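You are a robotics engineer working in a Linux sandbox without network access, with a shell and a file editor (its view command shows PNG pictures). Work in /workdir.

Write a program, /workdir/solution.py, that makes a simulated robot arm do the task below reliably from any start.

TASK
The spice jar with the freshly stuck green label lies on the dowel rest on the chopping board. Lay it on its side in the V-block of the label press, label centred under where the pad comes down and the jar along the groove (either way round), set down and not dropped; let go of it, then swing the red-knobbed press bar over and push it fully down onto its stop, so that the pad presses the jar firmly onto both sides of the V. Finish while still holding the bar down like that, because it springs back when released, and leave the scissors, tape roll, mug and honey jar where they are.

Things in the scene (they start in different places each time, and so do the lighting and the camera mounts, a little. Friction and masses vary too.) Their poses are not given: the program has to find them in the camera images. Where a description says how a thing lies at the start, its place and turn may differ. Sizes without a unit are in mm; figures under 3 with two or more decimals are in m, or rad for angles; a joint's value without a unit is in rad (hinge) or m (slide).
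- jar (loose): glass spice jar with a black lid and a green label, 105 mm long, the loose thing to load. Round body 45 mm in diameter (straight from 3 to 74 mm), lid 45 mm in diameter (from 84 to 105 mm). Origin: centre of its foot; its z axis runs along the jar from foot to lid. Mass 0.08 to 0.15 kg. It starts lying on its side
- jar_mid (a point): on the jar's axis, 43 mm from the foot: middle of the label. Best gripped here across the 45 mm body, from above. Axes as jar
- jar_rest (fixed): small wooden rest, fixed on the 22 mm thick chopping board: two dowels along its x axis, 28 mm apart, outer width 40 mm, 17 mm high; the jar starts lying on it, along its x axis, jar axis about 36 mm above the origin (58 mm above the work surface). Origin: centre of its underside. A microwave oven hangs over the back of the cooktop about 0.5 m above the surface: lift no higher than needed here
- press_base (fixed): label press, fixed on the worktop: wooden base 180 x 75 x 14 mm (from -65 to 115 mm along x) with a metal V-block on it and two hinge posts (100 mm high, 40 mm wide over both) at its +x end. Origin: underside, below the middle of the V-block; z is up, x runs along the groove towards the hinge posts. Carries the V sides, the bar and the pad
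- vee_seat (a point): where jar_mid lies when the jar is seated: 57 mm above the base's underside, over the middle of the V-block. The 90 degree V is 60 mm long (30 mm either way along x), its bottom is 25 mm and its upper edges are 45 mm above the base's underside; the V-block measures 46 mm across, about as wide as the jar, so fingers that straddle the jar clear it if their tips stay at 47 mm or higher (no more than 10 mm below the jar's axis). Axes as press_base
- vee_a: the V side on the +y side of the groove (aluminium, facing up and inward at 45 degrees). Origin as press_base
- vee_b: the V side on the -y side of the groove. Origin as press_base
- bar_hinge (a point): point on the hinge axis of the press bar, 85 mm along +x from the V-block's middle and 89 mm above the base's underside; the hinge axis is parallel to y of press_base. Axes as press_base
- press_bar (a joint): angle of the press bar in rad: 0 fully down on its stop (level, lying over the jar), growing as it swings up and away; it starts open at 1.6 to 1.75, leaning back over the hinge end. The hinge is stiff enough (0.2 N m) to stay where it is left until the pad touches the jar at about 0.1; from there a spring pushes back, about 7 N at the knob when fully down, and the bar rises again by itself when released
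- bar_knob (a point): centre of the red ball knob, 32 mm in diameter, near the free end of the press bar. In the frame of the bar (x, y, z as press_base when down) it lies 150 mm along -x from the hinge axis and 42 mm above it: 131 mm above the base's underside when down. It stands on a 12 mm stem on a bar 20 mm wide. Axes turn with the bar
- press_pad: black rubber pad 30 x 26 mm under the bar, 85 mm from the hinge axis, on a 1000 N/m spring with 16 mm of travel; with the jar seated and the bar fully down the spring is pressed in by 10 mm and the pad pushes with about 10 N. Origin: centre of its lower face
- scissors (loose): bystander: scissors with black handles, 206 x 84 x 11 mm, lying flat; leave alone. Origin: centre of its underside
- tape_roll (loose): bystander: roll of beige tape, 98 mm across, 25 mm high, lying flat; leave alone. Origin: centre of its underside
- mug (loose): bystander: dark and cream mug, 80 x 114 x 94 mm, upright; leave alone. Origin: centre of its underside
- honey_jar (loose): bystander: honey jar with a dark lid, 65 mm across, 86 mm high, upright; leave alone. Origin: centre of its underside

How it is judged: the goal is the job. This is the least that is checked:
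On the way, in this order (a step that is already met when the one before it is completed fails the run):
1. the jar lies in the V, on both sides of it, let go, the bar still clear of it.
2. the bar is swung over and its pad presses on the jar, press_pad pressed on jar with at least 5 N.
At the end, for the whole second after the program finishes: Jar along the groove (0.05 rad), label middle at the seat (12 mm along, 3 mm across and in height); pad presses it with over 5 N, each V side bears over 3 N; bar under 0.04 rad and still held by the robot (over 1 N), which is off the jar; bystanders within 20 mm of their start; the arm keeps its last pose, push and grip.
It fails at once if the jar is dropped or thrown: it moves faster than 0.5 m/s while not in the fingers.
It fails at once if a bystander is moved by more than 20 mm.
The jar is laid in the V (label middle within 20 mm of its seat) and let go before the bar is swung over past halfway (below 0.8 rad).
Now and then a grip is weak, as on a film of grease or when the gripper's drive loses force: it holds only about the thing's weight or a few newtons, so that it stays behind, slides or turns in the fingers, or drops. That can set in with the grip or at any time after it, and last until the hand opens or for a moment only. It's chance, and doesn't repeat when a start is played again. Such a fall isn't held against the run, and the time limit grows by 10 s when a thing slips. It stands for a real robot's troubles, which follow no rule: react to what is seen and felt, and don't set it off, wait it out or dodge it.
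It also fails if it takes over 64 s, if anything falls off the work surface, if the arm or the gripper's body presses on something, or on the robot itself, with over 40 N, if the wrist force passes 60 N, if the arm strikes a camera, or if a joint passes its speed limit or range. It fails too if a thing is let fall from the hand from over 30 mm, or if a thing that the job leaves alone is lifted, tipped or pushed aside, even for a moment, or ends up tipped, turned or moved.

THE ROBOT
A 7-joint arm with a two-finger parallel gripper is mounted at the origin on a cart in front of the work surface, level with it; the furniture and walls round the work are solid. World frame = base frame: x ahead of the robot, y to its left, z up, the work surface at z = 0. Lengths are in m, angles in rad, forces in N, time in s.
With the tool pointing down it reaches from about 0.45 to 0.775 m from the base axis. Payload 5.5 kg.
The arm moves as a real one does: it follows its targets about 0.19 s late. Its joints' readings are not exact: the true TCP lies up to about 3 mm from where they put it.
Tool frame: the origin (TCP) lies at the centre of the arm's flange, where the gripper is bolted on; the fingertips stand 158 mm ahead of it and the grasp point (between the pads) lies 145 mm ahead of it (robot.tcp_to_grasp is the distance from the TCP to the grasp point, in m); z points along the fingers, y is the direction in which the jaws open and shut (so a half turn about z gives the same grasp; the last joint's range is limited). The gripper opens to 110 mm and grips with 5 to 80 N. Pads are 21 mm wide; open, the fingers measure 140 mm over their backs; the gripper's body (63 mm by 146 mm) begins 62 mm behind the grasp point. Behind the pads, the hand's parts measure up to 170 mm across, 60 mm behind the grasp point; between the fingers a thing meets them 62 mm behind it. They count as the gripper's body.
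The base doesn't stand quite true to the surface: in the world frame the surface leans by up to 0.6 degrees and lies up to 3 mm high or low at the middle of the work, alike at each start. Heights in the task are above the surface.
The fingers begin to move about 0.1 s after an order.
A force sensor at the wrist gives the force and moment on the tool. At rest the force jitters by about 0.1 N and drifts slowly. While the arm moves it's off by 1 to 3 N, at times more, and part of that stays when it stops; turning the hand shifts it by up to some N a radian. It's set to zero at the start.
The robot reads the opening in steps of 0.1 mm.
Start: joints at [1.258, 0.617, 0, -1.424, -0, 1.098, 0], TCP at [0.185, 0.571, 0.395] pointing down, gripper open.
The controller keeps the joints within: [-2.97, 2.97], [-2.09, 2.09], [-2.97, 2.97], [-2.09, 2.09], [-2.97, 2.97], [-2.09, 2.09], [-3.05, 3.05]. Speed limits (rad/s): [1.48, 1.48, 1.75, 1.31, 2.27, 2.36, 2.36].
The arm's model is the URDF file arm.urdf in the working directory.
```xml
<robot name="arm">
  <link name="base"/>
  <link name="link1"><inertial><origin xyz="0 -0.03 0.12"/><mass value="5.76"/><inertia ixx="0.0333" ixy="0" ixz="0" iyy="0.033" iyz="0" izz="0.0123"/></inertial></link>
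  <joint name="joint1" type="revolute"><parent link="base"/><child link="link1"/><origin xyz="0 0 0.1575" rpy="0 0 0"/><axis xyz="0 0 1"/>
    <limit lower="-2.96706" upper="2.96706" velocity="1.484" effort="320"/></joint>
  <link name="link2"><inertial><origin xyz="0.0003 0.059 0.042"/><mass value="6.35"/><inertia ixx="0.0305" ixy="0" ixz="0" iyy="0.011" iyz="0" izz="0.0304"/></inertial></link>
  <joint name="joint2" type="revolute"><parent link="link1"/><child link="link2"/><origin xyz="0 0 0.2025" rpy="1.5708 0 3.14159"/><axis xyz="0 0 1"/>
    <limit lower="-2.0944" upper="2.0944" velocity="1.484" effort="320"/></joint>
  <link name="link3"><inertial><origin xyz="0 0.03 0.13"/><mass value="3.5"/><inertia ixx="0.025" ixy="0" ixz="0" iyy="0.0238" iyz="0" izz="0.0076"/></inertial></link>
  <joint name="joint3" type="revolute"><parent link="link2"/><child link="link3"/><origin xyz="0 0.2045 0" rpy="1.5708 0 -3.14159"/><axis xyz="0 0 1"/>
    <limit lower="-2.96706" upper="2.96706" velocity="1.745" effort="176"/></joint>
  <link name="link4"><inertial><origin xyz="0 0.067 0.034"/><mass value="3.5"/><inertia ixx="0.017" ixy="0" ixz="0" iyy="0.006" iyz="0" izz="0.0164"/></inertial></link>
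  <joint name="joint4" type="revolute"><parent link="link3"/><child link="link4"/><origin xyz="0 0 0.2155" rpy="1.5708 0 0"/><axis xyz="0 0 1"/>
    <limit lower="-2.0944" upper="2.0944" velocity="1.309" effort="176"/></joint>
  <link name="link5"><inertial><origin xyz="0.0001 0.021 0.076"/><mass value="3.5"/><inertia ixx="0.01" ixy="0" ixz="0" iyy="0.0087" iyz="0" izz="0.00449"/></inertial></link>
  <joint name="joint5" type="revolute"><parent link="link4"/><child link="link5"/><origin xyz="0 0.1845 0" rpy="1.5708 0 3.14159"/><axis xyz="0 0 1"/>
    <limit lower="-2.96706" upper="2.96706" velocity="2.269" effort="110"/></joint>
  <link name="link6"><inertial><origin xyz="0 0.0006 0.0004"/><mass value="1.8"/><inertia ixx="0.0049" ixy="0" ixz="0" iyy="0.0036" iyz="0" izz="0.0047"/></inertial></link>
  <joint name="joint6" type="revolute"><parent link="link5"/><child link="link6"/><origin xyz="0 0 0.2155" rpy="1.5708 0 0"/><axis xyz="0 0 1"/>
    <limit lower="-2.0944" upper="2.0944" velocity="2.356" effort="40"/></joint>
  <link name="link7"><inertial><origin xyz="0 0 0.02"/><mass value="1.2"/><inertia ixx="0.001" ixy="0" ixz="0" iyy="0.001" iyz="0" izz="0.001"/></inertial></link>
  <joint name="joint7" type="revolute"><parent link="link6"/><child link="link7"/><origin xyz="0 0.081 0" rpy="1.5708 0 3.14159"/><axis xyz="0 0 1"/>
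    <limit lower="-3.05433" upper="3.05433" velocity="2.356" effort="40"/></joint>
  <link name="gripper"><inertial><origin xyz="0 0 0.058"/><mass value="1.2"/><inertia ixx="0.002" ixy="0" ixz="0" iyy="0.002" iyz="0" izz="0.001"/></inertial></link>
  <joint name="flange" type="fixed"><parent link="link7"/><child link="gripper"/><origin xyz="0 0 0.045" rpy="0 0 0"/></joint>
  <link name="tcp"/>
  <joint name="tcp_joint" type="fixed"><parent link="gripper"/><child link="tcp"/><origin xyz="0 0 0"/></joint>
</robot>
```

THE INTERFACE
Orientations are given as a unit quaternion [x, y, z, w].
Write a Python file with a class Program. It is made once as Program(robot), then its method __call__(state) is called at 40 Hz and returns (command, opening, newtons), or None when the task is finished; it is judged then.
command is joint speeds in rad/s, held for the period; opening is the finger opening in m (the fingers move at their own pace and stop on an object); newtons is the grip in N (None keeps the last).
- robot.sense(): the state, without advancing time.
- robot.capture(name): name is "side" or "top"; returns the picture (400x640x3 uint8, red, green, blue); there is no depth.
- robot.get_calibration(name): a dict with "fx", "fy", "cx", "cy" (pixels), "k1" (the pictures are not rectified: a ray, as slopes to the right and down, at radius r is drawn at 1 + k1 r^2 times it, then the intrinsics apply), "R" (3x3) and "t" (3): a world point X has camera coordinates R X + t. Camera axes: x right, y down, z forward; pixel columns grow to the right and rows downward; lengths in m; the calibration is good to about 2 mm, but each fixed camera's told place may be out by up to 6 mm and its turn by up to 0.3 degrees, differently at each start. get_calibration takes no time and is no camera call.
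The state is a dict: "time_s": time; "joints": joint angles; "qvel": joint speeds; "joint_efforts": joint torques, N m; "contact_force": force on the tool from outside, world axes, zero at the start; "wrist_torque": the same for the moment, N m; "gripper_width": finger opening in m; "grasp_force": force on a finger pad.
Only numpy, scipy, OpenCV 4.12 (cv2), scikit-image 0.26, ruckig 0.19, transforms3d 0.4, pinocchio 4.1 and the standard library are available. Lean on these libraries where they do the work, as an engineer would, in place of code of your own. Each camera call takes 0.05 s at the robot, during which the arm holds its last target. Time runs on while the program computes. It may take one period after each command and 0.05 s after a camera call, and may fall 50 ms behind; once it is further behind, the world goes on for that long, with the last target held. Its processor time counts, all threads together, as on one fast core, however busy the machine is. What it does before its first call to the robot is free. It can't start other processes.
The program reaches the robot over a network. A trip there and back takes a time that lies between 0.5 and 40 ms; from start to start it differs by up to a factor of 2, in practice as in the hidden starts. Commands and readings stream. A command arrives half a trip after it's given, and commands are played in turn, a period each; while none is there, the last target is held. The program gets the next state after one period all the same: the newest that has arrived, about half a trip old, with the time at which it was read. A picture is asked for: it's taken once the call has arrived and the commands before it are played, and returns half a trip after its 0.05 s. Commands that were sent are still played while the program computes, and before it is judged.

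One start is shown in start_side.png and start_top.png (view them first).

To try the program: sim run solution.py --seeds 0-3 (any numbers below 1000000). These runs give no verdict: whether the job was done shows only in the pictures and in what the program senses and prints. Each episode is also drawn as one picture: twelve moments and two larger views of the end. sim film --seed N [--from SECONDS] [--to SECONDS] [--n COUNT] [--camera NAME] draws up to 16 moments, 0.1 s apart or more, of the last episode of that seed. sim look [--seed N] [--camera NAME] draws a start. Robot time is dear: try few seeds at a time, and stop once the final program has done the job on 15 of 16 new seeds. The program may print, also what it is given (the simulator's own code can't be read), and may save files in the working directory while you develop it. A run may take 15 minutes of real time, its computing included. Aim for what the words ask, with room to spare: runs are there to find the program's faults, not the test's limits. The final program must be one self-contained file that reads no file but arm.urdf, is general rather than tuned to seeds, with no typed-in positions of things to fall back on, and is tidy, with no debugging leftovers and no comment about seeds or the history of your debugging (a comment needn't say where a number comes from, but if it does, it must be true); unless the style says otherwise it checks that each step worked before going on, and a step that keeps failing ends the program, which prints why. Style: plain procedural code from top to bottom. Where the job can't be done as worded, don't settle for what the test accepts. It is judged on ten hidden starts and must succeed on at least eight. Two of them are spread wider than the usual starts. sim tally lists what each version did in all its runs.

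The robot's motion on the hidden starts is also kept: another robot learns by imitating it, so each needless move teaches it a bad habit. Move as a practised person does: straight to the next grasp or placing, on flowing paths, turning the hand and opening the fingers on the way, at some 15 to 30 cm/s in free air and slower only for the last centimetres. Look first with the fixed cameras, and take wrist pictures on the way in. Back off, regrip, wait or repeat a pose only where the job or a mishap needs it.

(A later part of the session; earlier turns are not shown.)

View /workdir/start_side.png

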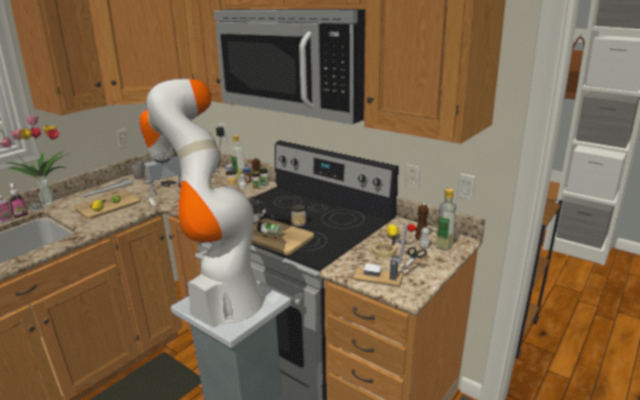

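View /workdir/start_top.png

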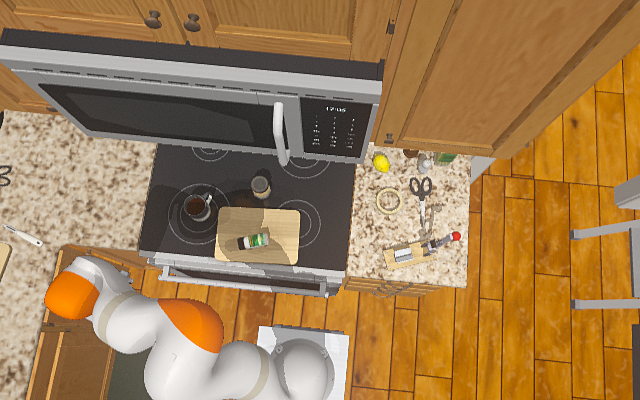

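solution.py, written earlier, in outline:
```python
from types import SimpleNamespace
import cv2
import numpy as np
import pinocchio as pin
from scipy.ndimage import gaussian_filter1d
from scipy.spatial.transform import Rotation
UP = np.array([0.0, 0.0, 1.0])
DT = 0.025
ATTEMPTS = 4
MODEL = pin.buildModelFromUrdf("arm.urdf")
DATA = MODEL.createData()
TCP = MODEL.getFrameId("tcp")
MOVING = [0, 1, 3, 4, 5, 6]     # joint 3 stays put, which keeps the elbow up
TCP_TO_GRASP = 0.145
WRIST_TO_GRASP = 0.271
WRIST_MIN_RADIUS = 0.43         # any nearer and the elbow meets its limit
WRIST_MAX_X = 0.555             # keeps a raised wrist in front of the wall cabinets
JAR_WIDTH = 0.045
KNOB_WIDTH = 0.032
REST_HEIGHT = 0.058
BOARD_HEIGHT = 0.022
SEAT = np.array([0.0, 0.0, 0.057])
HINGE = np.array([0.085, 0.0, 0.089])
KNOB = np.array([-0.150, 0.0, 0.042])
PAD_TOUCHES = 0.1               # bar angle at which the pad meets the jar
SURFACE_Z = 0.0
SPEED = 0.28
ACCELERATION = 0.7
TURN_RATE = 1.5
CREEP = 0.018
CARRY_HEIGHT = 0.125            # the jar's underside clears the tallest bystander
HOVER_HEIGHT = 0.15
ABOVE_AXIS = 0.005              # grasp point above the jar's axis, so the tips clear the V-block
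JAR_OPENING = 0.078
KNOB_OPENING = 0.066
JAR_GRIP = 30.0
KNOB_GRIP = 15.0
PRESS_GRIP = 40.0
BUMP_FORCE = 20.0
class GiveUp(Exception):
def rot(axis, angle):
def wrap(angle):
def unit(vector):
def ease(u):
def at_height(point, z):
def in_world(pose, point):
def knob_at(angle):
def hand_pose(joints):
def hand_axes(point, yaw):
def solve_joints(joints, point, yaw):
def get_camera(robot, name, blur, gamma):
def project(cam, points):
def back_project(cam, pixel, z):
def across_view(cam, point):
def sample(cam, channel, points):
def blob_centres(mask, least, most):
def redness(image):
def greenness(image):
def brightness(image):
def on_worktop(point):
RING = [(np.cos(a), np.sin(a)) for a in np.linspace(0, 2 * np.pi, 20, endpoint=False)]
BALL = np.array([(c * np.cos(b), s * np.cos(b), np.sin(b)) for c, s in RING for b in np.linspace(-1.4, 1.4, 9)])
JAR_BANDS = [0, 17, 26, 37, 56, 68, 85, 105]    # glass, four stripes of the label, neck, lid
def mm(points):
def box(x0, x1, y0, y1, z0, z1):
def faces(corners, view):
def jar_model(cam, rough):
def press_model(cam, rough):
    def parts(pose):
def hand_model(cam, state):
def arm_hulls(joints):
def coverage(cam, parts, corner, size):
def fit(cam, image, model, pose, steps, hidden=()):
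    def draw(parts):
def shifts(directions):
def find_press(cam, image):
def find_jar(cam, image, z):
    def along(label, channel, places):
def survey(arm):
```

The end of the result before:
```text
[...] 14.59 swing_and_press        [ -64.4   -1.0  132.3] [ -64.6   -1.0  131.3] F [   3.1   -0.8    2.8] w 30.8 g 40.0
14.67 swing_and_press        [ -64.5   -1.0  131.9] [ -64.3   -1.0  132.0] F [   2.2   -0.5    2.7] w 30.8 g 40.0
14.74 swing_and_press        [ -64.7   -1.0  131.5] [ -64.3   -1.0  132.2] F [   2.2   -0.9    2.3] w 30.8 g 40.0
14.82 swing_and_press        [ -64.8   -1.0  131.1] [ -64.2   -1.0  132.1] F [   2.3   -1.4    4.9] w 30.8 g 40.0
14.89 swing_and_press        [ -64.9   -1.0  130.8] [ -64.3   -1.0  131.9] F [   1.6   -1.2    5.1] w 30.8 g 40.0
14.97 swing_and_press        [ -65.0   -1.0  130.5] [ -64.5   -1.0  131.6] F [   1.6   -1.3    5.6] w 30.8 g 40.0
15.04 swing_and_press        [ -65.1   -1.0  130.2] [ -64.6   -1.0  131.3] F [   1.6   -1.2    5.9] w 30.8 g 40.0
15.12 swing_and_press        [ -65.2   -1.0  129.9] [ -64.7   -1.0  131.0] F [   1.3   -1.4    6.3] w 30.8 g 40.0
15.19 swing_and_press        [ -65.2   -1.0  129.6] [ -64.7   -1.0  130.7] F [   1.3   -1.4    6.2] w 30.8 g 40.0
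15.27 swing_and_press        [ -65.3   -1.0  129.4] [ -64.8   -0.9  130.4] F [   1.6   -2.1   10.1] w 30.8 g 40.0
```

```bash
cd /workdir; cat > dev/seat.py <<'E'
import pickle,sys,numpy as np,os,cv2
os.chdir('/workdir');sys.path.insert(0,'.');import solution as S
from types import SimpleNamespace as N
T=[];F=S.fit
def spy(cam,image,model,*a):
    r=F(cam,image,model,*a);spy.parts=model(r[0]);spy.m=r[1];return r
S.fit=spy
for s in sys.argv[1:]:
    d=pickle.load(open(f'data/run{s}.pkl','rb'));sc=d['scene'];_,t,im=d['pics'][-2]
    st=[l for l in d['log'] if l['time_s']>=t][0];spy.parts=[]
    lid=sc.press[3]+np.pi
    print(s,S.jar_is_seated(N(robot=N(capture=lambda n:im),state=st),sc,lid),round(spy.m,2))
    u,v=S.project(sc.side,sc.press[:3]+sc.side_shift[:3]).astype(int)-(24,30)
    a=cv2.resize(im[v:v+42,u:u+50],None,fx=8,fy=8,interpolation=cv2.INTER_CUBIC);b=a.copy()
    for p in spy.parts: cv2.polylines(b,[cv2.convexHull(((S.project(sc.side,p)-(u,v)+.5)*8).astype(np.int32))],True,(255,0,0),1)
    T.append(np.hstack([a,b]))
T+=[T[0]*0]*(len(T)%2)
cv2.imwrite('dev/z.png',np.vstack([np.hstack(T[i:i+2]) for i in range(0,len(T),2)])[...,::-1])
E
python3 dev/seat.py 2; cp $(ls -t pics/film* | head -1) dev/m.png
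```

View /workdir/dev/z.png

View /workdir/dev/m.png

```text
jar in the V: -6.8 mm along, +6.5 mm up, pitch +0.10
2 True 0.75
```

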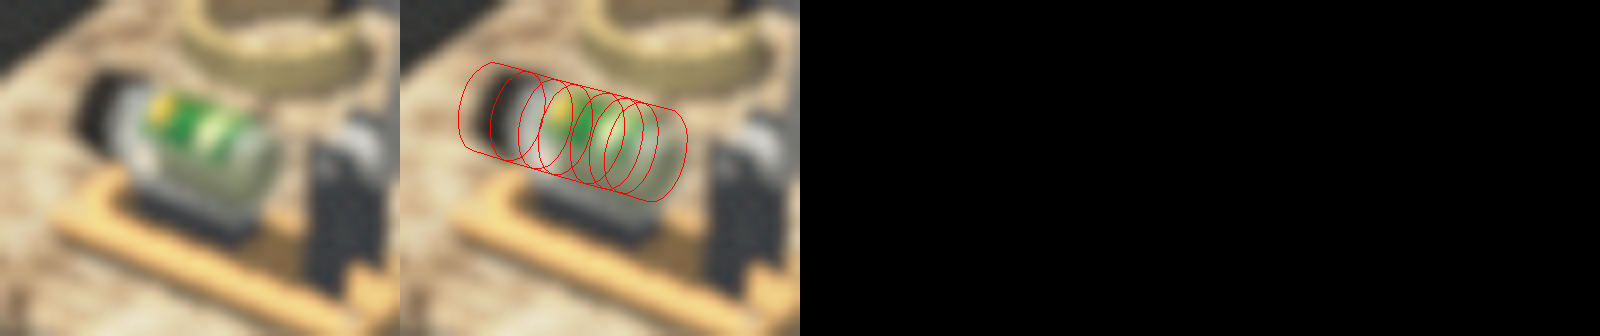

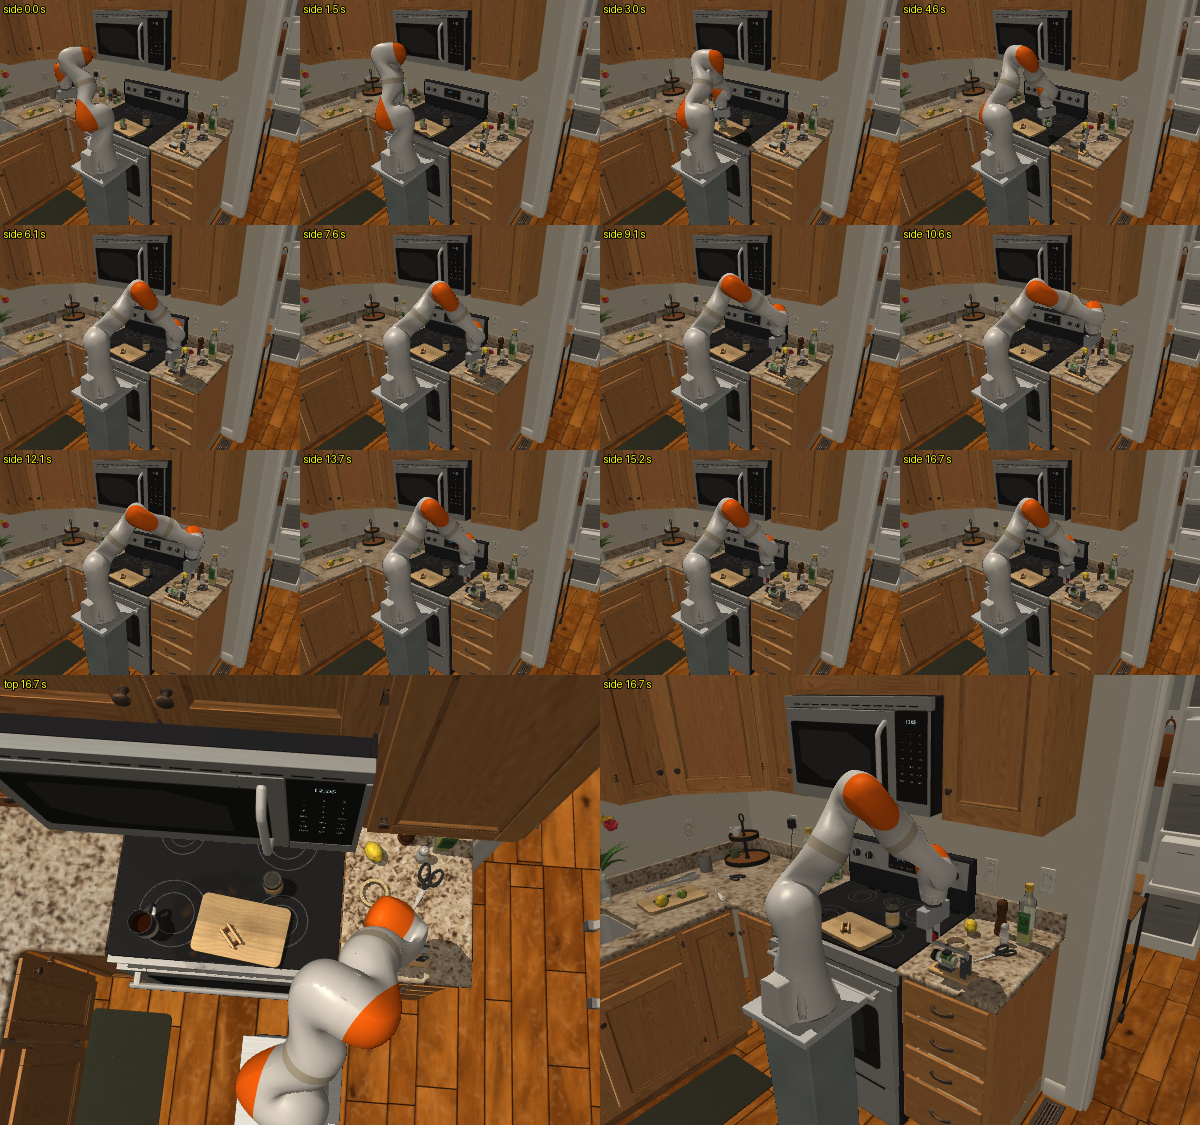

